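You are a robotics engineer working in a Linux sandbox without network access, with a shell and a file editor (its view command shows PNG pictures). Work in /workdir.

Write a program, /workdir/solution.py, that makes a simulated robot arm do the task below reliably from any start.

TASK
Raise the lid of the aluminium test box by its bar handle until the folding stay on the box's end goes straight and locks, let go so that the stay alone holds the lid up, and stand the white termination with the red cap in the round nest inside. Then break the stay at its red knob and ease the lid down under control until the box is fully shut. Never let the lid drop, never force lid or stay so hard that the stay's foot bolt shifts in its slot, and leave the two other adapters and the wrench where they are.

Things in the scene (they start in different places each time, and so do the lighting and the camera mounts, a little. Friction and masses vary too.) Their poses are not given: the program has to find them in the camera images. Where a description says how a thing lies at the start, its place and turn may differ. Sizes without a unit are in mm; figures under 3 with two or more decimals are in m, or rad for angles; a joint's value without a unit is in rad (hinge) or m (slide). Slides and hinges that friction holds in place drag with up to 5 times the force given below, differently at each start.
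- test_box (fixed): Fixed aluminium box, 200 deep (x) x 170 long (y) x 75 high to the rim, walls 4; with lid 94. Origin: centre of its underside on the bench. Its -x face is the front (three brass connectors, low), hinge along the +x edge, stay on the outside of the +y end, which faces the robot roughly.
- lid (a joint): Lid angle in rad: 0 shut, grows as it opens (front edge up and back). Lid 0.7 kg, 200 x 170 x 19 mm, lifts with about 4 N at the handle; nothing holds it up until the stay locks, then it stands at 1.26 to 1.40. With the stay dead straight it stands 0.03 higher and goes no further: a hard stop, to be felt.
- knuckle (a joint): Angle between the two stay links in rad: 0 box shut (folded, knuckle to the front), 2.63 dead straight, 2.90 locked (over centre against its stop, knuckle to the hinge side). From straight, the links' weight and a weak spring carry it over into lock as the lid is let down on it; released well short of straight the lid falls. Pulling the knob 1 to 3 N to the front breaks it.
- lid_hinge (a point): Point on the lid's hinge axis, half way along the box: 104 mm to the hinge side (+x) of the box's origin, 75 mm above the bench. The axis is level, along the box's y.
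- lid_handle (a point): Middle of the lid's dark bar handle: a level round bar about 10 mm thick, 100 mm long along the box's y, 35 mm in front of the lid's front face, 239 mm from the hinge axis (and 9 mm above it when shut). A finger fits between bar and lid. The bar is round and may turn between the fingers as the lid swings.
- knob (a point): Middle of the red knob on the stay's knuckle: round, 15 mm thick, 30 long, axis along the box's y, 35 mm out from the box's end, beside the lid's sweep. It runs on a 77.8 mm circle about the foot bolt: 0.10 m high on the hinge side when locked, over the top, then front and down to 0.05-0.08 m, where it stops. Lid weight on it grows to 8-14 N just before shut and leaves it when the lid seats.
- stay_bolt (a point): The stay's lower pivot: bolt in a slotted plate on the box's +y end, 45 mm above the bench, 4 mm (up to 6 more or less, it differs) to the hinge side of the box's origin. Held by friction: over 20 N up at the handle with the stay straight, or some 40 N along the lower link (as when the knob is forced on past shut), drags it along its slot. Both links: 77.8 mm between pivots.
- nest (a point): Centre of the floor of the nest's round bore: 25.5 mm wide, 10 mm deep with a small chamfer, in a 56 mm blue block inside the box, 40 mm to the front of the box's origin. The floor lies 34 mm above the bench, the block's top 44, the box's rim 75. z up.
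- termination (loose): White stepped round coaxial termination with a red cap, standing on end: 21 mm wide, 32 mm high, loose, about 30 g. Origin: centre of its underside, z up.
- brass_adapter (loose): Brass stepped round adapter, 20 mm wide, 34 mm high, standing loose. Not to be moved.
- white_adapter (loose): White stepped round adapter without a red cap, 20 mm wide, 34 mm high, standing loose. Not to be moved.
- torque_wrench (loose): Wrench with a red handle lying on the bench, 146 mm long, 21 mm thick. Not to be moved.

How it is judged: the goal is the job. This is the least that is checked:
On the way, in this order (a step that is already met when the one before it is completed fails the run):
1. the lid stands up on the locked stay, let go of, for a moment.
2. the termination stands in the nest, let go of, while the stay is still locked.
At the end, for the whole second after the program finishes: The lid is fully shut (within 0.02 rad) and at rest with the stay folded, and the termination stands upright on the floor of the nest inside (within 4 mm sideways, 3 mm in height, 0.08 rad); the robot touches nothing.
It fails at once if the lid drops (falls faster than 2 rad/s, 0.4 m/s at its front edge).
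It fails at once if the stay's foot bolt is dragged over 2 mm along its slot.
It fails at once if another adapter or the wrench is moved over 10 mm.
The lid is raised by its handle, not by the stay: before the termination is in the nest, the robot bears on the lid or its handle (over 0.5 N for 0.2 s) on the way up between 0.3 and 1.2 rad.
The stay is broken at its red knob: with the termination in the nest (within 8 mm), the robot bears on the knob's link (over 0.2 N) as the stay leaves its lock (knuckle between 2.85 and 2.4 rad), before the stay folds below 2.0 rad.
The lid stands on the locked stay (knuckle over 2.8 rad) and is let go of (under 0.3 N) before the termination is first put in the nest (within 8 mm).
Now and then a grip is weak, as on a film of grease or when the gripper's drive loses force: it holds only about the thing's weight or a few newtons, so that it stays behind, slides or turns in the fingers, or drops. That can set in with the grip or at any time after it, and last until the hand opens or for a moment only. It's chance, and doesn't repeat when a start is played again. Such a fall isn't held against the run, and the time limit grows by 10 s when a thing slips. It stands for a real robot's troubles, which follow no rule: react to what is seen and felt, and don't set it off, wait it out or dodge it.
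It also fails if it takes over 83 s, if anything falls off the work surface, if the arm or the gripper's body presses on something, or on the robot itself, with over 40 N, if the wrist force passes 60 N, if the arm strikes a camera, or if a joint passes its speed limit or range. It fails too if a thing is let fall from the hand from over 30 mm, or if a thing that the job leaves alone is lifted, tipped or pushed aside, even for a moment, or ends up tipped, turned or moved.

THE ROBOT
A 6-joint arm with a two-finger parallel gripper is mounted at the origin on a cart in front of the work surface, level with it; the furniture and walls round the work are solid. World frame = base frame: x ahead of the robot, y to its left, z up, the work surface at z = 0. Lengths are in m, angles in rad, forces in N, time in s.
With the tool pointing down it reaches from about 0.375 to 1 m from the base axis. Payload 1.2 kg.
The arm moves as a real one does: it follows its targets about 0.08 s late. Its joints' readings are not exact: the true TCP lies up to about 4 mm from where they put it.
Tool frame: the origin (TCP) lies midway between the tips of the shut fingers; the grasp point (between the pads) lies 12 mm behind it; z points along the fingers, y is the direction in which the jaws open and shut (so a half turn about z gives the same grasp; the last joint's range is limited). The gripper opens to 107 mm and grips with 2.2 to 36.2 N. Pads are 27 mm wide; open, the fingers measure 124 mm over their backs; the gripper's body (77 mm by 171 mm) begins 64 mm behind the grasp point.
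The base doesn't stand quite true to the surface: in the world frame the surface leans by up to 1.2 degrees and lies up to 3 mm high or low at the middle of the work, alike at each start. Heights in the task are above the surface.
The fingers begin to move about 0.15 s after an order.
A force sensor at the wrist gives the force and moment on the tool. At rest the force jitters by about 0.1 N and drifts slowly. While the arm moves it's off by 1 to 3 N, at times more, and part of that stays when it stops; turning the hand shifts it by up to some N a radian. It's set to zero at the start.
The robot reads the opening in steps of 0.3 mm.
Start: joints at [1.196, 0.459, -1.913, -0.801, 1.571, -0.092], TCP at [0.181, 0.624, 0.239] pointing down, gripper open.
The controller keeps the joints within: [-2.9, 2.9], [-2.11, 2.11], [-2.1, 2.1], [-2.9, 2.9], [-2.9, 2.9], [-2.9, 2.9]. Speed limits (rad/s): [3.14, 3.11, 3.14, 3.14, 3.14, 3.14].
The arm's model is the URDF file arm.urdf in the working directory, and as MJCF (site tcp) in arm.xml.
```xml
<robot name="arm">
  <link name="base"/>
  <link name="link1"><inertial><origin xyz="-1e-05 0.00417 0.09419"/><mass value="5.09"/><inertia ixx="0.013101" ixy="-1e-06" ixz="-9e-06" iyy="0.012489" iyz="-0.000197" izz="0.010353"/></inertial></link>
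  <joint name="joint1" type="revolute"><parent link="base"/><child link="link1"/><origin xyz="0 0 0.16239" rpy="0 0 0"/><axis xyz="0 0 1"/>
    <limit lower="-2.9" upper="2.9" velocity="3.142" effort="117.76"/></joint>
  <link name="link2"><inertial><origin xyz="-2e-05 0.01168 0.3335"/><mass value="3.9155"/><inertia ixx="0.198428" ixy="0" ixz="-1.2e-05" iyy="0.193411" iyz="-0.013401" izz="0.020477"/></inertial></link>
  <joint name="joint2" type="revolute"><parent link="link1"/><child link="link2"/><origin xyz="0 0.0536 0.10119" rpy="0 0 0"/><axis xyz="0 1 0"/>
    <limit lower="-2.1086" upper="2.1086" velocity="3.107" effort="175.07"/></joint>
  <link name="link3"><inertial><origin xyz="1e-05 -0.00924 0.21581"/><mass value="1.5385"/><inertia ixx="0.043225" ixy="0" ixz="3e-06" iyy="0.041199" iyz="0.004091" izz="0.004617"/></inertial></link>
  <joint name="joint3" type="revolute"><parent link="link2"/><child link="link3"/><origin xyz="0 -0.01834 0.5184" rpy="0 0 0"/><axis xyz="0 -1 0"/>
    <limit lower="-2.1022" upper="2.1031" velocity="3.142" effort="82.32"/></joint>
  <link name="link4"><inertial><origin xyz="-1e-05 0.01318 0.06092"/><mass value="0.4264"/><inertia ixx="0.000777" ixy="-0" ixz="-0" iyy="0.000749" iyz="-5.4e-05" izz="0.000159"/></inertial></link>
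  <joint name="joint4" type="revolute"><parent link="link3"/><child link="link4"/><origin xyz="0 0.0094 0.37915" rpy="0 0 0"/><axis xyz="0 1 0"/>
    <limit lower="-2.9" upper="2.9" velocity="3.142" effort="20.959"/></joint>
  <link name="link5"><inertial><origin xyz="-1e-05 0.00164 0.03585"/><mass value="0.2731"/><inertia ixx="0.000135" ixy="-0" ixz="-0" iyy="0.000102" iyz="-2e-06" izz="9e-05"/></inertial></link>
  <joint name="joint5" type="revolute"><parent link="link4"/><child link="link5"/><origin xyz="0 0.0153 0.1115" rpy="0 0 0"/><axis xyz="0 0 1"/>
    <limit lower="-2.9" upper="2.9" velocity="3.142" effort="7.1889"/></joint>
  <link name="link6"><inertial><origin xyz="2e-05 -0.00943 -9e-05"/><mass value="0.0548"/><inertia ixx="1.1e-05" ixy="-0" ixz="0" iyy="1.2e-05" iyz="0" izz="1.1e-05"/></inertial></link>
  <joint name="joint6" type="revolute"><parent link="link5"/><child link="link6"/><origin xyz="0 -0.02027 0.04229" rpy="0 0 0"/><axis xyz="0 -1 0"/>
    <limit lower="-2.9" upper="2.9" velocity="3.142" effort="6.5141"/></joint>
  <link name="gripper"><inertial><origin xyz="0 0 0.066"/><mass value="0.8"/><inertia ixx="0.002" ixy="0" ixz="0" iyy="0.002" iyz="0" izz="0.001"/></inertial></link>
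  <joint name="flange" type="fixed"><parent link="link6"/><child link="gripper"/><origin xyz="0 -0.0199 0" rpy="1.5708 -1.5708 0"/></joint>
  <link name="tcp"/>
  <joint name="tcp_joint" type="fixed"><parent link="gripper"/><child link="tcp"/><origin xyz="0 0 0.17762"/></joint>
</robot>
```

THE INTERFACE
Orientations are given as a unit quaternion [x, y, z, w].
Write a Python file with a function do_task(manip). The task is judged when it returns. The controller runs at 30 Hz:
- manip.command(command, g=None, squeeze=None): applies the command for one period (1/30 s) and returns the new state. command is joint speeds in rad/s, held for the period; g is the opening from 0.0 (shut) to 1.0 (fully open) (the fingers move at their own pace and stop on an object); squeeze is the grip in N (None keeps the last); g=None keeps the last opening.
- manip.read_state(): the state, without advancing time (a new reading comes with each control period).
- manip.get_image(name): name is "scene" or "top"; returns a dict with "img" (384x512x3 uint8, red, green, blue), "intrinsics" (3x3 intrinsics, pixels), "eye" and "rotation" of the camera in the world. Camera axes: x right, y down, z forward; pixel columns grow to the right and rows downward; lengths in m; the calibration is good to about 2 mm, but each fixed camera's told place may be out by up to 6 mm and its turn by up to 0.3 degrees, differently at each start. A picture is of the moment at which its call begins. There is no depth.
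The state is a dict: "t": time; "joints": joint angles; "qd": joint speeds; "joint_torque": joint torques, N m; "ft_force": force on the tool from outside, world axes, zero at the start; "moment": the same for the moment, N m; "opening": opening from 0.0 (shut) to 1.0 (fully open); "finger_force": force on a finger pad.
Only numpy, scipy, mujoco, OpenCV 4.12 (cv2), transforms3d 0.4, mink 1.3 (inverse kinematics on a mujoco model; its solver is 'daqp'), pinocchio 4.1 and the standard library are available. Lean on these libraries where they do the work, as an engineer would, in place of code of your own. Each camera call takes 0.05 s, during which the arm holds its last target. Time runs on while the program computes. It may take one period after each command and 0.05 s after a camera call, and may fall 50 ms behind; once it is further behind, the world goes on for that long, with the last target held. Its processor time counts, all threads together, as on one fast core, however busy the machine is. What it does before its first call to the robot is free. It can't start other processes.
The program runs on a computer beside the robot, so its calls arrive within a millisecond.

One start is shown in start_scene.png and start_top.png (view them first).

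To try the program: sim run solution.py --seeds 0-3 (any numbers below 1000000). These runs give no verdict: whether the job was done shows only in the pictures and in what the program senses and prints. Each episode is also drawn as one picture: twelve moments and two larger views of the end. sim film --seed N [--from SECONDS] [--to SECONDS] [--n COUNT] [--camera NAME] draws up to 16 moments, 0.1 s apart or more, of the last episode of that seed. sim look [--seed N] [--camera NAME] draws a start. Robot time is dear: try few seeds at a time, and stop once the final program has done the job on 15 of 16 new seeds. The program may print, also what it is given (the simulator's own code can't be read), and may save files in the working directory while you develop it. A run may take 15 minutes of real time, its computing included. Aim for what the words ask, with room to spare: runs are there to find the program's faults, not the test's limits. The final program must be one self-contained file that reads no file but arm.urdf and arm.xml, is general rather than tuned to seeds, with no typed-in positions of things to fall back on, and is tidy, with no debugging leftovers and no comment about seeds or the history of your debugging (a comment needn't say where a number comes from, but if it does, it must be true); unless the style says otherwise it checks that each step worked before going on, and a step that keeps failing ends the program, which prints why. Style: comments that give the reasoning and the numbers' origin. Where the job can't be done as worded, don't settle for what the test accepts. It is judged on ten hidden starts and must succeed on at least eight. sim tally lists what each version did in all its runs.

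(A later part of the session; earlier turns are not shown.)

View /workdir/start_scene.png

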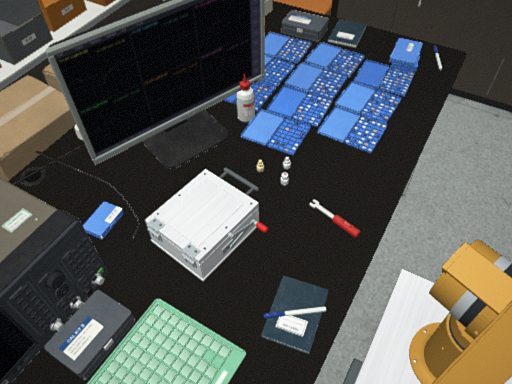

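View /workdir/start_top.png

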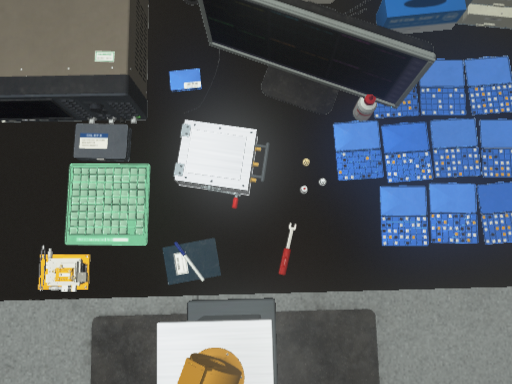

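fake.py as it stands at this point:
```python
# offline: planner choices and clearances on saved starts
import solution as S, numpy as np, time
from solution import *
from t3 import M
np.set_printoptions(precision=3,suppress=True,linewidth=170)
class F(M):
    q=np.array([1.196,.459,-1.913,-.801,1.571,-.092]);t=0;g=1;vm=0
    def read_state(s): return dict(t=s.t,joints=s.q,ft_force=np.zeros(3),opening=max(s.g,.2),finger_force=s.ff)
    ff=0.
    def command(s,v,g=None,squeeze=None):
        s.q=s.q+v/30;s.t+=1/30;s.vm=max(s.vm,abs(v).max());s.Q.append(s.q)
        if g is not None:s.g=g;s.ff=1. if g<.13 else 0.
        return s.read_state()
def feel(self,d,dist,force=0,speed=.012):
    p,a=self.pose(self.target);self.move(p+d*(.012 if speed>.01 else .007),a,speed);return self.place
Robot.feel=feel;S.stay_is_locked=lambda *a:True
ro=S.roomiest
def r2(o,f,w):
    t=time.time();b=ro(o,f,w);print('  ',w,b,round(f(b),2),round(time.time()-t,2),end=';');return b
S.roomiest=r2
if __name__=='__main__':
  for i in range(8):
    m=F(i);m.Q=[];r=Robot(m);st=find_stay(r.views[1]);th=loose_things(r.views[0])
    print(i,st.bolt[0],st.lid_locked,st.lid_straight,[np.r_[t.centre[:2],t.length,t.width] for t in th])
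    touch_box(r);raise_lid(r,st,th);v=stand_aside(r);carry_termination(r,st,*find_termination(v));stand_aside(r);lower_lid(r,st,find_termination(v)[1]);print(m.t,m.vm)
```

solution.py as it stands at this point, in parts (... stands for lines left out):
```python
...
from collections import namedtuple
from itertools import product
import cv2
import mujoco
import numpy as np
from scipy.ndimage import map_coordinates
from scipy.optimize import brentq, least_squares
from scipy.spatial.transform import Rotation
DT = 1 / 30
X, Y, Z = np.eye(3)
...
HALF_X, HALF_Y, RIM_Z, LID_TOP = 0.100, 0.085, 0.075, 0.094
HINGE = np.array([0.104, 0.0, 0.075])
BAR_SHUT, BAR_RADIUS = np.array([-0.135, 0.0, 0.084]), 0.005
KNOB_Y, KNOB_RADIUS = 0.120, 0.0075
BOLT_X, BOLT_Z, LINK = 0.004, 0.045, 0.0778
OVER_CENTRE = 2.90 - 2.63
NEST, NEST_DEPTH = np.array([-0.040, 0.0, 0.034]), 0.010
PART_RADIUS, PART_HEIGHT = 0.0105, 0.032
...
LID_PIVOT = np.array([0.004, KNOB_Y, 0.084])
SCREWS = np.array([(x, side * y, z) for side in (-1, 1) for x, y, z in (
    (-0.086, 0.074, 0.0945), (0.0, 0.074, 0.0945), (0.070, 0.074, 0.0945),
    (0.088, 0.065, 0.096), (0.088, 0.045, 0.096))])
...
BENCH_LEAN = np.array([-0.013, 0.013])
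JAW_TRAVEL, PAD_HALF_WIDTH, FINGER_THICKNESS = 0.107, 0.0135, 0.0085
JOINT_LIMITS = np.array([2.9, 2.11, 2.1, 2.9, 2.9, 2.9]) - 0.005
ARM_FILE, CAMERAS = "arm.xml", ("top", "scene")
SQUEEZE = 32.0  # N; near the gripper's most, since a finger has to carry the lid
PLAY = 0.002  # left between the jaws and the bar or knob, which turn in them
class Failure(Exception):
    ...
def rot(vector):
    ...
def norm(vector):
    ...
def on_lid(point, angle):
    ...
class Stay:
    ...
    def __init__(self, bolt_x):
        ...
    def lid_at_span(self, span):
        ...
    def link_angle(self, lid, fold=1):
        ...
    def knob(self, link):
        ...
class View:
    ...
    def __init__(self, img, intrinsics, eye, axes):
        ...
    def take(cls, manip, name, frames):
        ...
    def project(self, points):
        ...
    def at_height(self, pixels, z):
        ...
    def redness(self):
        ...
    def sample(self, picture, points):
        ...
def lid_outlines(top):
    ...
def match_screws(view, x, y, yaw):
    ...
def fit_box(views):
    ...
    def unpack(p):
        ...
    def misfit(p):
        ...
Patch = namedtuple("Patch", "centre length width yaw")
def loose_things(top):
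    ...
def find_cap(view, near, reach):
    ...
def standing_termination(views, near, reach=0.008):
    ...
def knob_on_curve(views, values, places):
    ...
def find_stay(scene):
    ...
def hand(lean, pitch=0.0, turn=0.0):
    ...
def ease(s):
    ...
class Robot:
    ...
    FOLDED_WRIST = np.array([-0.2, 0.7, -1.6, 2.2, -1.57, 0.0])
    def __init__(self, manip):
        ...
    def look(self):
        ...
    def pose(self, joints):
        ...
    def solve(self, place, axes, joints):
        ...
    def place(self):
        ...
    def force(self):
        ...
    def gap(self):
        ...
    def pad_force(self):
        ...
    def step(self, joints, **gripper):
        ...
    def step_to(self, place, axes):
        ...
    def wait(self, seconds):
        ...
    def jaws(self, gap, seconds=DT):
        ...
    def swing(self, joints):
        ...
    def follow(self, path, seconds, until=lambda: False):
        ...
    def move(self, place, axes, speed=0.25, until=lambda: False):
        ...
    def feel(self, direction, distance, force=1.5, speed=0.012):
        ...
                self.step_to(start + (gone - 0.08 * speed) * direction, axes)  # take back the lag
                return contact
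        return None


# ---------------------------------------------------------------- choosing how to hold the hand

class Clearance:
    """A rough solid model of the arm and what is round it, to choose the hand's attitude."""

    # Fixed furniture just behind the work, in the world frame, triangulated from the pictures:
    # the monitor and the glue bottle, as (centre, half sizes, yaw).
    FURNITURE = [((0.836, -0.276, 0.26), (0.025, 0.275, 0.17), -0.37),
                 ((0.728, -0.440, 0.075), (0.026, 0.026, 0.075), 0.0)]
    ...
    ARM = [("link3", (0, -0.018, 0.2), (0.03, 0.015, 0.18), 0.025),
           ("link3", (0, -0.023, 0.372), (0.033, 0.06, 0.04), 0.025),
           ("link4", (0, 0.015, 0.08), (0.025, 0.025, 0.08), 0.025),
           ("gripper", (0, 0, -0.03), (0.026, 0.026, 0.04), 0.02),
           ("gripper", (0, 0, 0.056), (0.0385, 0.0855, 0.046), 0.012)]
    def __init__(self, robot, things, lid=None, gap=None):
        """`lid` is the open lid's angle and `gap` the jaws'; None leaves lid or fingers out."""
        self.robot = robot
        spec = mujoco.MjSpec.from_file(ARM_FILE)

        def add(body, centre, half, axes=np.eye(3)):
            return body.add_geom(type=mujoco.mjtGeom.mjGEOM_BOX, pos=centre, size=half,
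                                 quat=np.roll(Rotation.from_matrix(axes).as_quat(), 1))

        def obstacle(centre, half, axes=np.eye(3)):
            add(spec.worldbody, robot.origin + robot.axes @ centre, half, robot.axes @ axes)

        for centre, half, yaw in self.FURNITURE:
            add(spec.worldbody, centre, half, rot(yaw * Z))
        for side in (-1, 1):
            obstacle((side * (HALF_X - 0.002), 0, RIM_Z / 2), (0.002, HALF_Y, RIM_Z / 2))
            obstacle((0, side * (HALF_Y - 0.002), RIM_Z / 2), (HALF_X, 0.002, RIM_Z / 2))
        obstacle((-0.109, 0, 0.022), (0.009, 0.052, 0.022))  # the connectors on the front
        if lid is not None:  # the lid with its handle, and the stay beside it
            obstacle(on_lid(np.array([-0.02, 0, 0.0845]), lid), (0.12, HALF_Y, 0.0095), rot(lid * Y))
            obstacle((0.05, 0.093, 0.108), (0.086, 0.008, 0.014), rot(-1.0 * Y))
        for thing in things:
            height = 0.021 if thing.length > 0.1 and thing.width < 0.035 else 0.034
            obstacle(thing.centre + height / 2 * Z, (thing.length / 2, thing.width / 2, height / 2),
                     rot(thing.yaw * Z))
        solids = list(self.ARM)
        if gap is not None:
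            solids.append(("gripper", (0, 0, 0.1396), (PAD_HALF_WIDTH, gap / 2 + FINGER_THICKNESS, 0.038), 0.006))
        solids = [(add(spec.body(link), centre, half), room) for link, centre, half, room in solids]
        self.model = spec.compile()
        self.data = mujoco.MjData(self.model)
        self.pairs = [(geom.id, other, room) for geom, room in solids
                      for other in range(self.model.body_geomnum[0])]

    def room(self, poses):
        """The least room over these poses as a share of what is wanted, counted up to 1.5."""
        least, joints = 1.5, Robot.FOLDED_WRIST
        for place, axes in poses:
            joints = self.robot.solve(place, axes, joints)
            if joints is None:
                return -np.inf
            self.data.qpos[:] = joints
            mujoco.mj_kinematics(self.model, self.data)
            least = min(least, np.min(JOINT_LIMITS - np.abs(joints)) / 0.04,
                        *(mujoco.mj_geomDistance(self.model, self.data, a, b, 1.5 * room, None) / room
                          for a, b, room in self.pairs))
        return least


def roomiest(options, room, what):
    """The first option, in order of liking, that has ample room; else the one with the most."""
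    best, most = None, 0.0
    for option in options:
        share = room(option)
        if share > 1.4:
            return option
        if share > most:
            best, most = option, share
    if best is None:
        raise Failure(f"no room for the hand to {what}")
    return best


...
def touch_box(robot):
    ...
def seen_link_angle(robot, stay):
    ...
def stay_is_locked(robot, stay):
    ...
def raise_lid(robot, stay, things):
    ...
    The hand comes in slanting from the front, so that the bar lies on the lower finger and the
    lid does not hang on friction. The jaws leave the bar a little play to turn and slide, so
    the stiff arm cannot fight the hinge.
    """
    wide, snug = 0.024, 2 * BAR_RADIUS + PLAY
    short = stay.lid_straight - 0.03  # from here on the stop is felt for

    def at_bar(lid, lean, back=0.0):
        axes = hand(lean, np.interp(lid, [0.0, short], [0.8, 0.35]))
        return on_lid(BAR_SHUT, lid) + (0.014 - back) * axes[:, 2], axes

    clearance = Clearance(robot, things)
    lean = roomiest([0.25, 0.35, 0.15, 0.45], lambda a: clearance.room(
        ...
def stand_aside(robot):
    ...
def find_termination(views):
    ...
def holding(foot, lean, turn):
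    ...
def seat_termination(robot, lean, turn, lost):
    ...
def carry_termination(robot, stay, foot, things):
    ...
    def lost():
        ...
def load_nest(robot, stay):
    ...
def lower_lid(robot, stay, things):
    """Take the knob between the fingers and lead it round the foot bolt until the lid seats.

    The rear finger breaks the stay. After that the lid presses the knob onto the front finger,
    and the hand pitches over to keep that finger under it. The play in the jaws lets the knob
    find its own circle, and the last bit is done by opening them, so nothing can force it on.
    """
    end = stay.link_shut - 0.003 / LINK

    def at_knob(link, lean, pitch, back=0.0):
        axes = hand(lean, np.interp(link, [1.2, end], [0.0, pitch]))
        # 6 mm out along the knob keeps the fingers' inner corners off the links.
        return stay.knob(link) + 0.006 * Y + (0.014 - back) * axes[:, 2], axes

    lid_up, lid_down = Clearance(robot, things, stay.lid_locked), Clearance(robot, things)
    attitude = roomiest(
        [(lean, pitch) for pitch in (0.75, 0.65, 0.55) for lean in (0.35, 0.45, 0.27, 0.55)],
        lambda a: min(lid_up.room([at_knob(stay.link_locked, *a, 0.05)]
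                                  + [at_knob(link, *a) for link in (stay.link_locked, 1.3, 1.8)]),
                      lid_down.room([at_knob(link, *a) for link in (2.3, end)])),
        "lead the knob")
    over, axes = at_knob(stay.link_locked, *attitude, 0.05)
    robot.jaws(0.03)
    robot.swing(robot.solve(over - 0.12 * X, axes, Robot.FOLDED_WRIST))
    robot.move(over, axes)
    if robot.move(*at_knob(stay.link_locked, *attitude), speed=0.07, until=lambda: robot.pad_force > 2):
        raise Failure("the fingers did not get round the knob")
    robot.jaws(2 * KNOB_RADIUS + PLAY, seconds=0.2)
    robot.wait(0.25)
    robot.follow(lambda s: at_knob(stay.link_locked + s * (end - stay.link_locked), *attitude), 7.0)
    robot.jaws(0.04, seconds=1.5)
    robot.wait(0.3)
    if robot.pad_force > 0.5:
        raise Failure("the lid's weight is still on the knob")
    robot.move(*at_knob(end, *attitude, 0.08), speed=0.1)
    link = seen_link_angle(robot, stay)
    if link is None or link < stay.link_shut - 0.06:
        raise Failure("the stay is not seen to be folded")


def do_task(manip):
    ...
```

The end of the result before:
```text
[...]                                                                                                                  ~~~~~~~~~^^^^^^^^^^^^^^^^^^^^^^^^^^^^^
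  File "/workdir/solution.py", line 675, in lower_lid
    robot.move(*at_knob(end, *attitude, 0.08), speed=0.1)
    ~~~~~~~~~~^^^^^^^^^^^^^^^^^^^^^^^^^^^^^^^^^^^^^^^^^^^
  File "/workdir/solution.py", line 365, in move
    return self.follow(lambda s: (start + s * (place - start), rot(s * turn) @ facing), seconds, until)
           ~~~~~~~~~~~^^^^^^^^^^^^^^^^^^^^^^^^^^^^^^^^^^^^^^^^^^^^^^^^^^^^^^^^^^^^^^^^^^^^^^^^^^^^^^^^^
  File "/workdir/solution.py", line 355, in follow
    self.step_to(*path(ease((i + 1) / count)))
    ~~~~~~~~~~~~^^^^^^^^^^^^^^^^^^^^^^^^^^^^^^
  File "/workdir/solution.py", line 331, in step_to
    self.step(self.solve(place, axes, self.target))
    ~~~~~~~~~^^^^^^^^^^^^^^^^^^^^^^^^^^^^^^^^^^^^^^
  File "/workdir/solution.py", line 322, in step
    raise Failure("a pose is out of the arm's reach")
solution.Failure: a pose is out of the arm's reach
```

```bash
cd /workdir; wc -l solution.py; cat > t4.py <<'E'
from fake import *
m=F(0);m.Q=[];r=Robot(m);st=find_stay(r.views[1]);th=loose_things(r.views[0])
c=Clearance(r,th,st.lid_locked)
for lean in (.27,.35,.45):
  for link,pitch,back in((st.link_locked,0,.05),(st.link_locked,0,0),(1.3,0.05,0),(1.8,.3,0),(st.link_shut,.75,0)):
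    a=hand(lean,pitch);p=st.knob(link)+.006*Y+(.014-back)*a[:,2]
    print(lean,round(link,2),round(c.room([(p,a)]),2),c.data.qpos,[(a,b,round(d,4)) for a,b,room in c.pairs if (d:=mujoco.mj_geomDistance(c.model,c.data,a,b,1.5*room,None))<1.5*room])
print(c.model.body_geomnum)
E
python t4.py
```

```text
692 solution.py
3.10.0
0.27 0.86 0.92 [ 0.16   0.692 -1.699  2.083 -1.467  0.342] [(20, 7, 0.0231), (21, 7, 0.0318)]
0.27 0.86 -0.99 [ 0.148  0.777 -1.689  2.006 -1.47   0.331] [(19, 7, 0.0019), (20, 7, -0.0247), (21, 7, -0.0072), (23, 8, 0.0043)]
0.27 1.3 -0.21 [ 0.063  0.727 -1.734  1.992 -1.537  0.261] [(19, 7, 0.0364), (20, 7, -0.0052), (21, 7, 0.0027), (23, 8, 0.0063)]
0.27 1.8 1.5 [-0.14   0.698 -1.815  1.914 -1.829  0.134] []
0.27 2.97 1.5 [-0.477  0.93  -1.834  1.851 -2.336 -0.132] []
0.35 0.86 1.11 [ 0.176  0.658 -1.756  1.985 -1.436  0.348] [(20, 7, 0.0279)]
0.35 0.86 -0.74 [ 0.16   0.747 -1.738  1.912 -1.44   0.334] [(19, 7, 0.0084), (20, 7, -0.0186), (21, 7, 0.0005), (23, 8, 0.01)]
0.35 1.3 0.04 [ 0.073  0.695 -1.784  1.897 -1.513  0.267] [(20, 7, 0.001), (21, 7, 0.0109), (23, 8, 0.0116)]
0.35 1.8 1.5 [-0.135  0.664 -1.867  1.813 -1.816  0.16 ] []
0.35 2.97 1.5 [-0.48   0.892 -1.89   1.724 -2.344 -0.059] []
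0.45 0.86 1.28 [ 0.196  0.62  -1.828  1.86  -1.394  0.353] [(20, 7, 0.0321)]
0.45 0.86 -0.52 [ 0.176  0.712 -1.801  1.791 -1.402  0.334] [(19, 7, 0.0166), (20, 7, -0.0129), (21, 7, 0.0107), (23, 8, 0.0171)]
0.45 1.3 0.35 [ 0.086  0.658 -1.847  1.775 -1.482  0.272] [(20, 7, 0.0088), (21, 7, 0.0223)]
0.45 1.8 1.5 [-0.126  0.624 -1.933  1.685 -1.795  0.192] []
0.45 2.97 1.5 [-0.48   0.845 -1.964  1.557 -2.345  0.039] []
[19  0  0  2  1  0  0  2]
```

```bash
cd /workdir; python - <<'E'
s=open('solution.py').read()
def R(a,b):
    global s
    assert s.count(a)==1,a
    s=s.replace(a,b)
R('''            obstacle(on_lid(np.array([-0.02, 0, 0.0845]), lid), (0.12, HALF_Y, 0.0095), rot(lid * Y))
''','''            obstacle(on_lid(0.0845 * Z, lid), (HALF_X, HALF_Y, 0.0095), rot(lid * Y))
            obstacle(on_lid(BAR_SHUT + 0.015 * X, lid), (0.02, 0.05, BAR_RADIUS), rot(lid * Y))
''')
R('''lean, pitch, back=0.0):
        axes = hand(lean, np.interp(link, [1.2, end], [0.0, pitch]))''','''lean, pitches, back=0.0):
        axes = hand(lean, np.interp(link, [1.2, end], pitches))''')
R('''        [(lean, pitch) for pitch in (0.75, 0.65, 0.55) for lean in (0.35, 0.45, 0.27, 0.55)],
        lambda a: min(lid_up.room([at_knob(stay.link_locked, *a, 0.05)]
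                                  + [at_knob(link, *a) for link in (stay.link_locked, 1.3, 1.8)]),
                      lid_down.room([at_knob(link, *a) for link in (2.3, end)])),
''','''        [(lean, (first, last)) for first, last, lean
         in product([0.15, 0.3, 0.42], [0.75, 0.6], [0.45, 0.6, 0.33])],
        lambda a: min(lid_up.room([at_knob(link, *a) for link in (stay.link_locked, 1.2, 1.8)]),
                      lid_down.room([at_knob(2.4, *a), at_knob(end, *a), at_knob(end, *a, 0.03)])),
''')
R('''    robot.move(*at_knob(end, *attitude, 0.08), speed=0.1)
''','''    away, axes = at_knob(end, *attitude, 0.03)
    robot.move(away, axes, speed=0.1)
    robot.move(away + 0.08 * Z, axes)
''')
R("robot.swing(robot.solve(over - 0.12 * X,","robot.swing(robot.solve(over - 0.12 * X + 0.03 * Z,")
open('solution.py','w').write(s)
E
cat > sweep.py <<'E'
from fake import *
import sys
rng=np.random.default_rng(1)
ch=[]
def r3(o,f,w):
    b=ro(o,f,w);ch.append((b,round(float(f(b)),2)));return b
S.roomiest=r3;S.seen_link_angle=lambda *a:9
def chk(r,m,c,n0):
    w=9
    for q in m.Q[n0::3]:
        c.data.qpos[:]=q;mujoco.mj_kinematics(c.model,c.data)
        w=min(w,*(mujoco.mj_geomDistance(c.model,c.data,a,b,2*k,None)/k for a,b,k in c.pairs))
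    return round(w,2)
m=F(0);r=Robot(m)
for i in range(40):
    m.Q=[];m.q=F.q.copy();m.t=0;r.target=m.q.copy();r.state=m.read_state();ch.clear()
    r.origin=np.array([rng.uniform(.53,.62),rng.uniform(-.1,.06),0]);yaw=rng.uniform(-.25,.25);r.axes=rot((1.571+yaw)*Z)
    st=Stay(rng.uniform(-.002,.01));P=[]
    while len(P)<3:
        p=r.axes.T@(np.array([rng.uniform(.43,.67),rng.uniform(-.33,-.14),0])-r.origin)
        if p[0]<-.15 and all(norm(p-x)>.052 for x in P):P.append(p)
    th=[Patch(p,.023,.022,0) for p in P];out=[]
    try:
        touch_box(r);out.append(chk(r,m,Clearance(r,th,0.),0));n=len(m.Q)
        raise_lid(r,st,th);out.append(chk(r,m,Clearance(r,th),n));n=len(m.Q)
        c=Clearance(r,th[1:],st.lid_locked,.03)
        stand_aside(r);carry_termination(r,st,P[0],th[1:]);stand_aside(r);out.append(chk(r,m,c,n));n=len(m.Q)
        lower_lid(r,st,th[1:]);m.Q=m.Q[:-230];out.append(chk(r,m,Clearance(r,th[1:],st.lid_locked),n))
    except Failure as e: out.append(e)
    print(r.origin[:2],round(yaw,2),P[0][:2],ch,out,round(m.t,1),round(m.vm,1))
E
python sweep.py
```

```text
3.10.0
[0.576 0.052] -0.18 [-0.309  0.017] [(0.25, 1.5), ((0.25, 0.6), 1.5), (0.6, 1.5), ((0.45, (0.42, 0.75)), 0.87)] [2.0, 2.0, 2.0, 1.3] 45.8 1.6
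[ 0.598 -0.014] -0.09 [-0.237  0.075] [(0.25, 1.5), ((0.25, 0.6), 1.5), (0.6, 1.5), ((0.6, (0.15, 0.75)), 1.5)] [2.0, 1.84, 2.0, 1.52] 45.2 1.6
[ 0.579 -0.056] -0.17 [-0.253 -0.018] [(0.25, 1.5), ((0.25, 0.6), 1.5), (0.6, 1.5), ((0.45, (0.3, 0.75)), 1.43)] [2.0, 2.0, 2.0, 0.0] 45.0 1.6
[0.576 0.02 ] -0.18 [-0.195 -0.053] [(0.25, 1.5), ((0.25, 0.6), 1.5), (0.6, 1.5), ((0.45, (0.42, 0.75)), 1.5)] [2.0, 2.0, 2.0, 1.53] 45.0 1.6
[0.607 0.038] 0.19 [-0.339  0.178] [(0.45, 1.24), ((0.25, 0.6), 1.5), (0.6, 1.5), ((0.45, (0.15, 0.75)), 1.43)] [2.0, 0.0, 2.0, 0.0] 46.1 1.6
[0.549 0.002] 0.15 [-0.225  0.119] [(0.35, 1.5), ((0.25, 0.6), 1.5), (0.6, 1.5), ((0.45, (0.42, 0.75)), 1.5)] [2.0, 1.51, 2.0, 1.51] 45.1 1.6
[0.591 0.047] 0.16 [-0.326  0.056] [(0.45, 1.5), ((0.25, 0.3), 1.45), (0.6, 1.5), ((0.45, (0.15, 0.75)), 1.43)] [2.0, 2.0, 0.0, 1.43] 45.9 1.6
[ 0.592 -0.071] -0.05 [-0.183  0.09 ] [(0.35, 1.5), ((0.25, 0.6), 1.5), (0.6, 1.5), ((0.6, (0.15, 0.75)), 1.5)] [2.0, 2.0, 1.63, 2.0] 44.7 1.6
[ 0.553 -0.088] -0.12 [-0.21 -0.07] [(0.25, 1.5), ((0.25, 0.3), 1.41), (0.6, 1.5), ((0.45, (0.3, 0.75)), 1.43)] [2.0, 2.0, 0.0, 1.43] 44.9 1.6
[ 0.556 -0.05 ] -0.09 [-0.181 -0.057] [(0.25, 1.5), ((0.25, 0.6), 1.5), (0.6, 1.5), ((0.45, (0.42, 0.75)), 1.4)] [2.0, 2.0, 0.0, 1.55] 44.8 1.6
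[0.576 0.026] -0.1 [-0.328 -0.014] [(0.25, 1.5), ((0.25, 0.6), 1.5), (0.6, 1.5), ((0.45, (0.42, 0.75)), 1.5)] [2.0, 2.0, 2.0, 1.53] 45.6 1.6
[0.541 0.017] -0.16 [-0.194  0.026] [(0.25, 1.5), ((0.25, 0.6), 1.5), (0.6, 1.5), ((0.33, (0.42, 0.75)), 0.9)] [2.0, 2.0, 2.0, 0.9] 44.8 1.6
[0.566 0.051] -0.15 [-0.302 -0.092] [(0.25, 1.5), ((0.25, 0.3), 1.46), (0.6, 1.5), ((0.45, (0.42, 0.75)), 0.85)] [2.0, 2.0, 0.0, 1.51] 45.8 1.6
[ 0.617 -0.054] 0.12 [-0.194  0.209] [] [2.0, Failure('no room for the hand to lift the lid')] 10.3 1.6
[0.603 0.001] -0.07 [-0.257  0.149] [(0.25, 1.5), ((0.25, 0.6), 1.5), (0.6, 1.5), ((0.6, (0.15, 0.75)), 1.5)] [2.0, 1.87, 2.0, 1.53] 45.5 1.6
[0.608 0.017] 0.05 [-0.3    0.005] [(0.35, 1.5), ((0.4, 0.3), 1.5), (0.6, 1.5), ((0.6, (0.15, 0.6)), 1.5)] [2.0, 0.0, 0.0, 1.78] 45.6 1.6
[ 0.578 -0.002] -0.23 [-0.21  -0.065] [(0.25, 1.5), ((0.25, 0.6), 1.5), (0.6, 1.5), ((0.45, (0.42, 0.75)), 1.4)] [2.0, 2.0, 0.0, 1.4] 45.0 1.6
[0.543 0.015] -0.11 [-0.321  0.067] [(0.25, 1.5), ((0.25, 0.6), 1.5), (0.6, 1.5), ((0.33, (0.42, 0.75)), 0.94)] [2.0, 2.0, 1.82, 0.94] 45.4 1.6
[0.616 0.027] 0.09 [-0.355 -0.009] [(0.45, 1.5), ((0.55, 0.0), 1.5), (0.6, 1.5), ((0.6, (0.15, 0.75)), 1.5)] [2.0, 2.0, 0.0, 1.95] 45.9 1.6
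[0.597 0.004] 0.05 [-0.2    0.074] [(0.35, 1.5), ((0.25, 0.6), 1.5), (0.6, 1.5), ((0.6, (0.15, 0.75)), 1.5)] [2.0, 1.58, 1.67, 1.9] 45.0 1.6
[ 0.549 -0.034] -0.02 [-0.293  0.038] [(0.25, 1.5), ((0.25, 0.6), 1.5), (0.6, 1.5), ((0.45, (0.42, 0.75)), 1.08)] [2.0, 2.0, 2.0, 1.52] 45.1 1.6
[ 0.542 -0.038] -0.08 [-0.276 -0.011] [(0.25, 1.5), ((0.25, 0.6), 1.5), (0.6, 1.5), ((0.33, (0.42, 0.75)), 0.82)] [2.0, 2.0, 2.0, 0.82] 45.0 1.6
[ 0.572 -0.085] 0.07 [-0.233  0.118] [(0.35, 1.41), ((0.25, 0.6), 1.5), (0.6, 1.5), ((0.45, (0.15, 0.75)), 1.43)] [2.0, 1.41, 2.0, 1.43] 45.0 1.6
[ 0.565 -0.01 ] 0.06 [-0.209 -0.008] [(0.35, 1.5), ((0.25, 0.6), 1.5), (0.6, 1.5), ((0.45, (0.3, 0.75)), 1.43)] [2.0, 1.79, 1.99, 1.43] 44.8 1.6
[ 0.563 -0.091] 0.07 [-0.215  0.132] [(0.35, 1.43), ((0.25, 0.6), 1.5), (0.6, 1.5), ((0.45, (0.15, 0.75)), 1.43)] [2.0, 1.79, 1.68, 0.0] 44.9 1.6
[ 0.546 -0.022] -0.06 [-0.3   -0.022] [(0.25, 1.5), ((0.25, 0.6), 1.5), (0.6, 1.5), ((0.33, (0.42, 0.75)), 0.86)] [2.0, 2.0, 2.0, 0.86] 45.2 1.6
[ 0.544 -0.029] -0.03 [-0.173  0.018] [(0.25, 1.5), ((0.25, 0.9), 1.5), (0.9, 1.5), ((0.33, (0.42, 0.75)), 0.85)] [2.0, 1.97, 0.0, 0.85] 44.7 1.6
[0.541 0.055] 0.1 [-0.202  0.045] [(0.25, 1.5), ((0.25, 0.6), 1.5), (0.6, 1.5), ((0.33, (0.42, 0.75)), 0.82)] [2.0, 2.0, 2.0, 0.82] 45.1 1.6
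[ 0.565 -0.002] -0.12 [-0.208 -0.006] [(0.25, 1.5), ((0.25, 0.6), 1.5), (0.6, 1.5), ((0.45, (0.42, 0.75)), 1.5)] [2.0, 2.0, 1.76, 1.61] 44.7 1.6
[ 0.555 -0.054] 0.22 [-0.224  0.02 ] [(0.45, 0.78), ((0.25, 0.3), 1.5), (0.6, 1.5), ((0.45, (0.15, 0.75)), 1.43)] [2.0, 0.0, 0.0, 1.43] 44.9 1.6
[ 0.585 -0.094] -0.2 [-0.211 -0.098] [(0.25, 1.5), ((0.4, 0.0), 1.41), (0.6, 1.5), ((0.6, (0.15, 0.75)), 1.46)] [2.0, 2.0, 0.0, 1.55] 45.0 1.6
[ 0.555 -0.033] -0.01 [-0.19  -0.032] [(0.25, 1.5), ((0.25, 0.6), 1.5), (0.6, 1.5), ((0.45, (0.42, 0.75)), 1.47)] [2.0, 1.85, 1.88, 1.53] 44.7 1.6
[ 0.542 -0.011] 0.04 [-0.215 -0.052] [(0.25, 1.5), ((0.25, 0.6), 1.5), (0.6, 1.5), ((0.33, (0.42, 0.75)), 0.94)] [2.0, 1.87, 0.0, 0.94] 44.9 1.6
[ 0.558 -0.042] 0.03 [-0.253  0.135] [(0.35, 1.5), ((0.25, 0.6), 1.5), (0.6, 1.5), ((0.45, (0.15, 0.75)), 1.43)] [2.0, 2.0, 2.0, 1.43] 45.2 1.6
[0.617 0.022] 0.1 [-0.3    0.025] [(0.45, 1.5), ((0.4, 0.3), 1.45), (0.6, 1.5), ((0.6, (0.15, 0.75)), 1.5)] [2.0, 0.0, 0.0, 2.0] 45.7 1.6
[ 0.611 -0.084] -0.06 [-0.164 -0.043] [(0.35, 1.5), ((0.55, 0.6), 1.08), (0.6, 1.5), ((0.6, (0.15, 0.75)), 1.5)] [2.0, 0.0, 0.0, 2.0] 44.8 1.6
[ 0.558 -0.015] -0.07 [-0.213  0.064] [(0.25, 1.5), ((0.25, 0.6), 1.5), (0.6, 1.5), ((0.45, (0.3, 0.75)), 1.4)] [2.0, 2.0, 2.0, 0.0] 44.9 1.6
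[ 0.568 -0.096] -0.17 [-0.192  0.087] [(0.25, 1.5), ((0.25, 0.6), 1.5), (0.6, 1.5), ((0.45, (0.3, 0.75)), 1.43)] [2.0, 2.0, 2.0, 1.43] 44.7 1.6
[ 0.592 -0.014] 0.19 [-0.207  0.107] [] [2.0, Failure('no room for the hand to lift the lid')] 10.3 1.6
[0.559 0.051] 0.23 [-0.191  0.168] [(0.45, 1.5), ((0.25, 0.6), 1.5), (0.6, 1.5), ((0.45, (0.15, 0.75)), 1.43)] [2.0, 1.99, 2.0, 0.0] 45.6 1.6
```

```bash
cd /workdir; sed -e 's/^    return round(w,2)/    return round(w,2)/' sweep.py | python -c "
import sys
s=sys.stdin.read().replace('        w=min(w,','        z=[(a-c.model.body_geomnum[0],b) for a,b,k in c.pairs if mujoco.mj_geomDistance(c.model,c.data,a,b,2*k,None)==0]\n        if z: print(\"   zero\",z,[mujoco.mj_geomDistance(c.model,c.data,a+c.model.body_geomnum[0],b,1,None) for a,b in z],w)\n        w=min(w,').replace('range(40)','range(10)')
exec(s)" | cut -c1-150
```

```text
3.10.0
[0.576 0.052] -0.18 [-0.309  0.017] [(0.25, 1.5), ((0.25, 0.6), 1.5), (0.6, 1.5), ((0.45, (0.42, 0.75)), 0.87)] [2.0, 2.0, 2.0, 1.3] 45.8 1.6
[ 0.598 -0.014] -0.09 [-0.237  0.075] [(0.25, 1.5), ((0.25, 0.6), 1.5), (0.6, 1.5), ((0.6, (0.15, 0.75)), 1.5)] [2.0, 1.84, 2.0, 1.52] 45.2 1.6
   zero [(np.int32(4), 9)] [0.0] 1.4290082713910839
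   zero [(np.int32(4), 9)] [0.0] 0.0
   zero [(np.int32(4), 9)] [0.0] 0.0
   zero [(np.int32(4), 9)] [0.0] 0.0
   zero [(np.int32(4), 9)] [0.0] 0.0
   zero [(np.int32(4), 9)] [0.0] 0.0
[ 0.579 -0.056] -0.17 [-0.253 -0.018] [(0.25, 1.5), ((0.25, 0.6), 1.5), (0.6, 1.5), ((0.45, (0.3, 0.75)), 1.43)] [2.0, 2.0, 2.0, 0.0] 45.0 1.6
[0.576 0.02 ] -0.18 [-0.195 -0.053] [(0.25, 1.5), ((0.25, 0.6), 1.5), (0.6, 1.5), ((0.45, (0.42, 0.75)), 1.5)] [2.0, 2.0, 2.0, 1.53] 45.0 1.6
   zero [(np.int32(1), 0)] [0.0] 1.7291990080507484
   zero [(np.int32(1), 0)] [0.0] 0.0
   zero [(np.int32(1), 0)] [0.0] 0.0
   zero [(np.int32(1), 1)] [0.0] 0.0
   zero [(np.int32(1), 1)] [0.0] 0.0
   zero [(np.int32(1), 0)] [0.0] 0.0
   zero [(np.int32(4), 9)] [0.0] 1.4279469259125603
   zero [(np.int32(4), 9)] [0.0] 0.0
   zero [(np.int32(4), 9)] [0.0] 0.0
   zero [(np.int32(4), 9)] [0.0] 0.0
[0.607 0.038] 0.19 [-0.339  0.178] [(0.45, 1.24), ((0.25, 0.6), 1.5), (0.6, 1.5), ((0.45, (0.15, 0.75)), 1.43)] [2.0, 0.0, 2.0, 0.0] 46.1 1.6
[0.549 0.002] 0.15 [-0.225  0.119] [(0.35, 1.5), ((0.25, 0.6), 1.5), (0.6, 1.5), ((0.45, (0.42, 0.75)), 1.5)] [2.0, 1.51, 2.0, 1.51] 45.1 1.6
   zero [(np.int32(1), 0)] [0.0] 1.7023898320811042
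   zero [(np.int32(1), 0)] [0.0] 0.0
   zero [(np.int32(1), 0)] [0.0] 0.0
[0.591 0.047] 0.16 [-0.326  0.056] [(0.45, 1.5), ((0.25, 0.3), 1.45), (0.6, 1.5), ((0.45, (0.15, 0.75)), 1.43)] [2.0, 2.0, 0.0, 1.43] 45.9 1.6
[ 0.592 -0.071] -0.05 [-0.183  0.09 ] [(0.35, 1.5), ((0.25, 0.6), 1.5), (0.6, 1.5), ((0.6, (0.15, 0.75)), 1.5)] [2.0, 2.0, 1.63, 2.0] 44.7 1.6
   zero [(np.int32(1), 0)] [0.0] 2.0
   zero [(np.int32(1), 0)] [0.0] 0.0
   zero [(np.int32(1), 0)] [0.0] 0.0
[ 0.553 -0.088] -0.12 [-0.21 -0.07] [(0.25, 1.5), ((0.25, 0.3), 1.41), (0.6, 1.5), ((0.45, (0.3, 0.75)), 1.43)] [2.0, 2.0, 0.0, 1.43] 44.9 1.6
   zero [(np.int32(1), 0)] [0.0] 1.979373085209899
   zero [(np.int32(1), 0)] [0.0] 0.0
   zero [(np.int32(1), 0)] [0.0] 0.0
   zero [(np.int32(4), 2)] [0.0] 0.0
   zero [(np.int32(4), 2)] [0.0] 0.0
   zero [(np.int32(4), 2)] [0.0] 0.0
   zero [(np.int32(4), 2)] [0.0] 0.0
   zero [(np.int32(4), 2)] [0.0] 0.0
   zero [(np.int32(4), 2)] [0.0] 0.0
   zero [(np.int32(4), 2)] [0.0] 0.0
   zero [(np.int32(4), 2)] [0.0] 0.0
   zero [(np.int32(4), 2)] [0.0] 0.0
   zero [(np.int32(1), 0)] [0.0] 0.0
   zero [(np.int32(1), 0)] [0.0] 0.0
   zero [(np.int32(1), 0)] [0.0] 0.0
[ 0.556 -0.05 ] -0.09 [-0.181 -0.057] [(0.25, 1.5), ((0.25, 0.6), 1.5), (0.6, 1.5), ((0.45, (0.42, 0.75)), 1.4)] [2.0, 2.0, 0.0, 1.55] 44.8 1.6
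```

```bash
cd /workdir; cat > ed.py <<'E'
s=open('solution.py').read()
def R(a,b):
    global s
    assert s.count(a)==1,(s.count(a),a)
    s=s.replace(a,b);open('solution.py','w').write(s)
def B(a,z,b):
    i=s.index(a);j=s.index(z,i) if z else len(s);R(s[i:j],b)
E
python - <<'E'
from ed import *
B('''        self.robot = robot
        spec =''','def roomiest','''        self.robot = robot
        boxes = [(robot.axes.T @ (centre - robot.origin), half, robot.axes.T @ rot(yaw * Z))
                 for centre, half, yaw in self.FURNITURE]

        def obstacle(centre, half, turn=(0.0, 0.0, 0.0)):
            boxes.append((centre, half, rot(turn)))

        for side in (-1, 1):
            obstacle((side * (HALF_X - 0.002), 0, RIM_Z / 2), (0.002, HALF_Y, RIM_Z / 2))
            obstacle((0, side * (HALF_Y - 0.002), RIM_Z / 2), (HALF_X, 0.002, RIM_Z / 2))
        obstacle((-0.109, 0, 0.022), (0.009, 0.052, 0.022))  # the connectors on the front
        if lid is not None:  # the lid, its handle, and the locked stay
            obstacle(on_lid(0.0845 * Z, lid), (HALF_X, HALF_Y, 0.0095), lid * Y)
            obstacle(on_lid(BAR_SHUT + 0.015 * X, lid), (0.02, 0.05, BAR_RADIUS), lid * Y)
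            obstacle((0.05, 0.093, 0.108), (0.086, 0.008, 0.014), -1.0 * Y)
        for thing in things:
            height = 0.021 if thing.length > 0.1 and thing.width < 0.035 else 0.034  # wrench or adapter
            obstacle(thing.centre + height / 2 * Z, (thing.length / 2, thing.width / 2, height / 2),
                     thing.yaw * Z)
        self.obstacles = [np.array(column, float) for column in zip(*boxes)]
        self.solids = list(self.ARM)
        if gap is not None:
            half = (PAD_HALF_WIDTH, gap / 2 + FINGER_THICKNESS, 0.038)
            self.solids.append(("gripper", (0, 0, 0.1396), half, 0.006))

    def room_at(self, joints):
        """The least room round the arm, and to its joint limits, as a share of what is wanted."""
        robot = self.robot
        robot.pose(joints)
        shares = [np.min(JOINT_LIMITS - np.abs(joints)) / 0.03]
        for link, centre, half, wanted in self.solids:
            body = robot.data.body(link)
            axes = robot.axes.T @ body.xmat.reshape(3, 3)
            middle = robot.axes.T @ (body.xpos - robot.origin) + axes @ centre
            shares.append(least_gap(middle, half, axes, *self.obstacles) / wanted)
        return min(shares)

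    def room(self, poses):
        least, joints = np.inf, Robot.FOLDED_WRIST
        for place, axes in poses:
            joints = self.robot.solve(place, axes, joints)
            least = -np.inf if joints is None else min(least, self.room_at(joints))
            if least < 0:
                break
        return least


''')
R('class Clearance:','''def least_gap(centre, half, axes, centres, halves, all_axes):
    """The gap between one box and the nearest of several, by separating axes (never too large)."""
    theirs = all_axes.transpose(0, 2, 1) @ axes  # their edges' directions in this box's frame
    own = np.broadcast_to(np.eye(3), theirs.shape)
    across = np.cross(own[:, :, None], theirs[:, None]).reshape(-1, 9, 3)
    normals = np.concatenate([own, theirs, across], 1)
    normals /= np.linalg.norm(normals, axis=2, keepdims=True) + 1e-9
    apart = np.abs(normals @ ((centres - centre) @ axes)[..., None])
    their_reach = np.abs(normals @ theirs.transpose(0, 2, 1)) @ halves[..., None]
    return ((apart - their_reach)[..., 0] - np.abs(normals) @ half).max(1).min()


class Clearance:''')
B('    def at_bar(','    onward =','''    def at_bar(lid, lean, pitch, back=0.0):
        axes = hand(lean, np.interp(lid, [0.0, short], [pitch, 0.35]))
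        return on_lid(BAR_SHUT, lid) + (0.014 - back) * axes[:, 2], axes

    clearance = Clearance(robot, things)
    attitude = roomiest(
        [(lean, pitch) for pitch, lean in product([0.8, 0.65], [0.25, 0.4, 0.55, 0.7])],
        lambda a: clearance.room([at_bar(0.0, *a, 0.03), *(at_bar(lid, *a) for lid in np.linspace(0, short, 5)),
                                  at_bar(short, *a, 0.04)]),
        "lift the lid")
    before, axes = at_bar(0.0, *attitude, 0.03)
    robot.jaws(wide)
    robot.move(robot.place + 0.03 * Z, robot.pose(robot.target)[1])
    robot.move(before + 0.04 * Z, axes)
    robot.move(before, axes)
    if robot.move(*at_bar(0.0, *attitude), speed=0.05, until=lambda: robot.pad_force > 3):
        raise Failure("the fingers did not get round the handle")
    robot.jaws(snug)
    robot.wait(0.2)
    robot.follow(lambda s: at_bar(0.04 * s, *attitude), 0.5)
    robot.wait(0.1)
    if robot.pad_force < 0.5:
        raise Failure("the lid's weight is not on the finger")
    robot.follow(lambda s: at_bar(0.04 + s * (short - 0.04), *attitude), 3.2)

    place, axes = at_bar(short, *attitude)
''')
t=open('sweep.py').read()
i=t.index('    w=9');j=t.index('m=F(0)')
open('sweep.py','w').write(t[:i]+"    return round(float(min(c.room_at(q) for q in m.Q[n0::3])),2)\n"+t[j:])
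E
python sweep.py; python fake.py | grep lift
```

```text
3.10.0
[0.576 0.052] -0.18 [-0.309  0.017] [((0.25, 0.8), 4.31), ((0.25, 0.6), 4.79), (0.6, 2.05), ((0.45, (0.42, 0.75)), 1.16)] [3.8, 4.31, 2.09, 1.07] 46.3 1.6
[ 0.598 -0.014] -0.09 [-0.237  0.075] [((0.25, 0.8), 1.84), ((0.25, 0.6), 4.5), (0.6, 2.05), ((0.6, (0.15, 0.75)), 1.52)] [3.29, 1.84, 2.09, 0.75] 45.7 1.6
[ 0.579 -0.056] -0.17 [-0.253 -0.018] [((0.25, 0.8), 2.81), ((0.25, 0.6), 2.71), (0.6, 2.05), ((0.45, (0.42, 0.6)), 1.43)] [3.07, 2.81, 2.09, 1.43] 45.5 1.6
[0.576 0.02 ] -0.18 [-0.195 -0.053] [((0.25, 0.8), 1.97), ((0.25, 0.6), 2.05), (0.6, 2.05), ((0.45, (0.42, 0.75)), 1.26)] [3.83, 1.97, 2.05, 1.26] 45.6 1.6
[0.607 0.038] 0.19 [-0.339  0.178] [((0.4, 0.65), 1.49), ((0.25, 0.6), 4.16), (0.6, 2.05), ((0.45, (0.15, 0.75)), 1.43)] [3.92, 1.49, 2.09, 1.43] 46.5 1.6
[0.549 0.002] 0.15 [-0.225  0.119] [((0.4, 0.8), 1.73), ((0.25, 0.6), 5.11), (0.6, 2.05), ((0.45, (0.3, 0.75)), 1.43)] [4.15, 1.73, 2.09, 0.73] 45.6 1.6
[0.591 0.047] 0.16 [-0.326  0.056] [((0.4, 0.8), 1.65), ((0.25, 0.3), 1.45), (0.6, 2.05), ((0.6, (0.15, 0.75)), 1.63)] [3.9, 1.65, 1.63, 0.03] 46.4 1.6
[ 0.592 -0.071] -0.05 [-0.183  0.09 ] [((0.4, 0.8), 2.44), ((0.25, 0.6), 2.41), (0.6, 2.05), ((0.6, (0.15, 0.75)), 1.74)] [3.64, 2.44, 1.63, 0.43] 45.2 1.6
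[ 0.553 -0.088] -0.12 [-0.21 -0.07] [((0.25, 0.8), 1.97), ((0.25, 0.3), 1.41), (0.6, 2.05), ((0.45, (0.3, 0.75)), 1.43)] [3.68, 1.97, 1.41, 1.08] 45.4 1.6
[ 0.556 -0.05 ] -0.09 [-0.181 -0.057] [((0.25, 0.8), 2.5), ((0.25, 0.6), 1.57), (0.6, 2.05), ((0.45, (0.3, 0.75)), 1.43)] [3.56, 2.5, 1.57, 0.74] 45.2 1.6
[0.576 0.026] -0.1 [-0.328 -0.014] [((0.25, 0.8), 2.43), ((0.25, 0.6), 2.59), (0.6, 2.05), ((0.45, (0.42, 0.75)), 1.43)] [3.83, 2.43, 2.09, 1.43] 46.1 1.6
[0.541 0.017] -0.16 [-0.194  0.026] [((0.25, 0.8), 3.11), ((0.25, 0.6), 2.02), (0.6, 2.05), ((0.33, (0.42, 0.75)), 0.75)] [3.77, 3.11, 2.02, 0.75] 45.3 1.6
[0.566 0.051] -0.15 [-0.302 -0.092] [((0.25, 0.8), 4.09), ((0.25, 0.3), 1.46), (0.6, 2.05), ((0.45, (0.42, 0.75)), 1.13)] [3.9, 4.09, 1.46, 0.43] 46.4 1.6
[ 0.617 -0.054] 0.12 [-0.194  0.209] [((0.7, 0.8), 2.02), ((0.25, 0.6), 6.27), (0.6, 2.05), ((0.45, (0.15, 0.75)), 1.43)] [4.01, 2.02, 1.98, 1.43] 45.9 1.6
[0.603 0.001] -0.07 [-0.257  0.149] [((0.25, 0.8), 1.87), ((0.25, 0.6), 5.82), (0.6, 2.05), ((0.6, (0.15, 0.75)), 1.53)] [3.36, 1.87, 2.09, 1.16] 46.1 1.6
[0.608 0.017] 0.05 [-0.3    0.005] [((0.4, 0.8), 1.96), ((0.4, 0.3), 1.74), (0.6, 1.97), ((0.6, (0.15, 0.6)), 1.59)] [3.38, 1.96, 1.74, 1.41] 46.1 1.6
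[ 0.578 -0.002] -0.23 [-0.21  -0.065] [((0.25, 0.8), 1.97), ((0.25, 0.6), 2.46), (0.6, 2.05), ((0.45, (0.42, 0.75)), 1.24)] [3.77, 1.97, 1.89, 1.24] 45.5 1.6
[0.543 0.015] -0.11 [-0.321  0.067] [((0.25, 0.8), 1.97), ((0.25, 0.6), 5.15), (0.6, 2.05), ((0.33, (0.42, 0.75)), 0.82)] [3.98, 1.97, 1.82, 0.82] 46.0 1.6
[0.616 0.027] 0.09 [-0.355 -0.009] [((0.4, 0.8), 1.63), ((0.55, 0.0), 1.67), (0.6, 1.58), ((0.6, (0.15, 0.75)), 1.61)] [3.37, 1.63, 1.66, 1.61] 46.4 1.6
[0.597 0.004] 0.05 [-0.2    0.074] [((0.4, 0.8), 1.8), ((0.25, 0.6), 2.28), (0.6, 2.05), ((0.6, (0.15, 0.75)), 1.7)] [3.47, 1.8, 1.67, 0.42] 45.5 1.6
[ 0.549 -0.034] -0.02 [-0.293  0.038] [((0.25, 0.8), 1.98), ((0.25, 0.6), 4.15), (0.6, 2.05), ((0.45, (0.42, 0.75)), 1.43)] [3.64, 1.98, 2.09, 0.45] 45.7 1.6
[ 0.542 -0.038] -0.08 [-0.276 -0.011] [((0.25, 0.8), 3.0), ((0.25, 0.6), 3.25), (0.6, 2.05), ((0.45, (0.15, 0.75)), 0.71)] [3.59, 2.99, 2.09, Failure("a pose is out of the arm's reach")] 33.7 1.6
[ 0.572 -0.085] 0.07 [-0.233  0.118] [((0.4, 0.8), 1.74), ((0.25, 0.6), 5.5), (0.6, 2.05), ((0.45, (0.15, 0.75)), 1.43)] [4.37, 1.74, 2.09, 1.43] 45.5 1.6
[ 0.565 -0.01 ] 0.06 [-0.209 -0.008] [((0.4, 0.8), 2.13), ((0.25, 0.6), 2.23), (0.6, 2.05), ((0.45, (0.3, 0.75)), 1.43)] [3.73, 2.13, 1.99, 1.43] 45.3 1.6
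[ 0.563 -0.091] 0.07 [-0.215  0.132] [((0.4, 0.8), 1.99), ((0.25, 0.6), 5.39), (0.6, 2.05), ((0.45, (0.15, 0.75)), 1.43)] [4.43, 1.99, 1.69, 1.43] 45.4 1.6
[ 0.546 -0.022] -0.06 [-0.3   -0.022] [((0.25, 0.8), 2.5), ((0.25, 0.6), 2.53), (0.6, 2.05), ((0.45, (0.15, 0.75)), 0.79)] [3.69, 2.5, 2.09, Failure("a pose is out of the arm's reach")] 34.0 1.6
[ 0.544 -0.029] -0.03 [-0.173  0.018] [((0.25, 0.8), 1.97), ((0.25, 0.9), 1.78), (0.9, 2.64), ((0.45, (0.42, 0.75)), 0.88)] [3.73, 1.97, 1.78, Failure("a pose is out of the arm's reach")] 33.6 1.6
[0.541 0.055] 0.1 [-0.202  0.045] [((0.25, 0.8), 2.39), ((0.25, 0.6), 2.29), (0.6, 2.05), ((0.45, (0.15, 0.75)), 0.74)] [4.35, 2.37, 2.09, Failure("a pose is out of the arm's reach")] 33.9 1.6
[ 0.565 -0.002] -0.12 [-0.208 -0.006] [((0.25, 0.8), 2.92), ((0.25, 0.6), 2.49), (0.6, 2.05), ((0.45, (0.42, 0.75)), 1.43)] [3.77, 2.92, 1.76, 0.73] 45.2 1.6
[ 0.555 -0.054] 0.22 [-0.224  0.02 ] [((0.55, 0.8), 1.44), ((0.25, 0.3), 1.74), (0.6, 2.05), ((0.45, (0.15, 0.75)), 1.43)] [4.44, 1.44, 1.74, 1.43] 45.4 1.6
[ 0.585 -0.094] -0.2 [-0.211 -0.098] [((0.25, 0.8), 3.13), ((0.4, 0.0), 1.41), (0.6, 1.97), ((0.6, (0.15, 0.75)), 1.55)] [3.03, 3.13, 1.41, 0.21] 45.5 1.6
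[ 0.555 -0.033] -0.01 [-0.19  -0.032] [((0.25, 0.8), 1.79), ((0.25, 0.6), 1.88), (0.6, 2.05), ((0.45, (0.3, 0.75)), 1.43)] [3.63, 1.79, 1.88, 0.73] 45.2 1.6
[ 0.542 -0.011] 0.04 [-0.215 -0.052] [((0.25, 0.8), 1.73), ((0.25, 0.6), 1.6), (0.6, 2.05), ((0.45, (0.42, 0.75)), 0.96)] [4.04, 1.7, 1.6, 0.03] 45.5 1.6
[ 0.558 -0.042] 0.03 [-0.253  0.135] [((0.4, 0.8), 2.46), ((0.25, 0.6), 6.57), (0.6, 2.05), ((0.45, (0.15, 0.75)), 1.43)] [4.06, 2.46, 2.09, 0.97] 45.7 1.6
[0.617 0.022] 0.1 [-0.3    0.025] [((0.4, 0.65), 1.76), ((0.4, 0.3), 1.45), (0.6, 1.97), ((0.6, (0.15, 0.75)), 1.77)] [3.44, 1.76, 1.45, 1.77] 46.1 1.6
[ 0.611 -0.084] -0.06 [-0.164 -0.043] [((0.4, 0.8), 1.96), ((0.55, 0.6), 1.08), (0.6, 1.58), ((0.6, (0.15, 0.75)), 1.78)] [3.64, 1.96, 1.08, 1.78] 45.3 1.6
[ 0.558 -0.015] -0.07 [-0.213  0.064] [((0.25, 0.8), 1.97), ((0.25, 0.6), 2.68), (0.6, 2.05), ((0.45, (0.3, 0.75)), 1.43)] [3.53, 1.97, 2.09, 0.7] 45.4 1.6
[ 0.568 -0.096] -0.17 [-0.192  0.087] [((0.25, 0.8), 2.32), ((0.25, 0.6), 2.62), (0.6, 2.05), ((0.45, (0.3, 0.75)), 1.43)] [3.56, 2.32, 2.09, 1.43] 45.2 1.6
[ 0.592 -0.014] 0.19 [-0.207  0.107] [((0.7, 0.8), 1.67), ((0.25, 0.6), 3.64), (0.6, 2.05), ((0.45, (0.15, 0.75)), 1.43)] [4.27, 1.67, 2.09, 1.43] 45.6 1.6
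[0.559 0.051] 0.23 [-0.191  0.168] [((0.4, 0.8), 1.63), ((0.25, 0.6), 5.89), (0.6, 2.05), ((0.45, (0.15, 0.75)), 1.43)] [4.15, 1.63, 2.09, 1.19] 46.1 1.6
   lift the lid (0.25, 0.8) 3.97 0.04;   take the termination (0.25, 0.6) 1.62 0.01;   reach the nest 0.6 2.05 0.01;   lead the knob (0.45, (0.42, 0.75)) 1.3 0.23;45.69999999999997 1.5995352471621627
   lift the lid (0.55, 0.65) 1.49 0.09;   take the termination (0.25, 0.6) 5.26 0.01;   reach the nest 0.6 2.05 0.01;   lead the knob (0.45, (0.15, 0.75)) 1.43 0.03;45.76666666666663 1.6077926075493698
   lift the lid (0.25, 0.8) 1.97 0.03;   take the termination (0.25, 0.6) 3.38 0.01;   reach the nest 0.6 2.05 0.01;   lead the knob (0.45, (0.42, 0.75)) 1.43 0.2;45.36666666666665 1.5874996139581166
   lift the lid (0.4, 0.8) 2.4 0.05;   take the termination (0.25, 0.3) 1.69 0.02;   reach the nest 0.6 2.05 0.02;   lead the knob (0.45, (0.15, 0.75)) 1.43 0.03;45.36666666666665 1.6065050264186809
   lift the lid (0.25, 0.8) 2.8 0.03;   take the termination (0.4, 0.9) 1.67 0.12;   reach the nest 0.9 2.38 0.01;   lead the knob (0.45, (0.42, 0.75)) 1.43 0.14;45.399999999999984 1.599413567861414
   lift the lid (0.25, 0.8) 1.97 0.03;   take the termination (0.4, 0.3) 1.72 0.09;   reach the nest 0.6 1.97 0.02;   lead the knob (0.45, (0.3, 0.75)) 1.08 0.24;45.83333333333329 1.5943575173752889
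   lift the lid (0.25, 0.8) 3.3 0.04;   take the termination (0.25, 0.0) 1.54 0.03;   reach the nest 0.6 2.05 0.01;   lead the knob (0.45, (0.42, 0.75)) 1.02 0.18;
Traceback (most recent call last):
  File "/workdir/fake.py", line 25, in <module>
    touch_box(r);raise_lid(r,st,th);v=stand_aside(r);carry_termination(r,st,*find_termination(v));stand_aside(r);lower_lid(r,st,find_termination(v)[1]);print(m.t,m.vm)
                                                                                                                 ~~~~~~~~~^^^^^^^^^^^^^^^^^^^^^^^^^^^^^
  File "/workdir/solution.py", line 682, in lower_lid
    robot.move(over, axes)
    ~~~~~~~~~~^^^^^^^^^^^^
  File "/workdir/solution.py", line 365, in move
    return self.follow(lambda s: (start + s * (place - start), rot(s * turn) @ facing), seconds, until)
           ~~~~~~~~~~~^^^^^^^^^^^^^^^^^^^^^^^^^^^^^^^^^^^^^^^^^^^^^^^^^^^^^^^^^^^^^^^^^^^^^^^^^^^^^^^^^
  File "/workdir/solution.py", line 355, in follow
    self.step_to(*path(ease((i + 1) / count)))
    ~~~~~~~~~~~~^^^^^^^^^^^^^^^^^^^^^^^^^^^^^^
  File "/workdir/solution.py", line 331, in step_to
    self.step(self.solve(place, axes, self.target))
    ~~~~~~~~~^^^^^^^^^^^^^^^^^^^^^^^^^^^^^^^^^^^^^^
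  File "/workdir/solution.py", line 322, in step
    raise Failure("a pose is out of the arm's reach")
solution.Failure: a pose is out of the arm's reach
```

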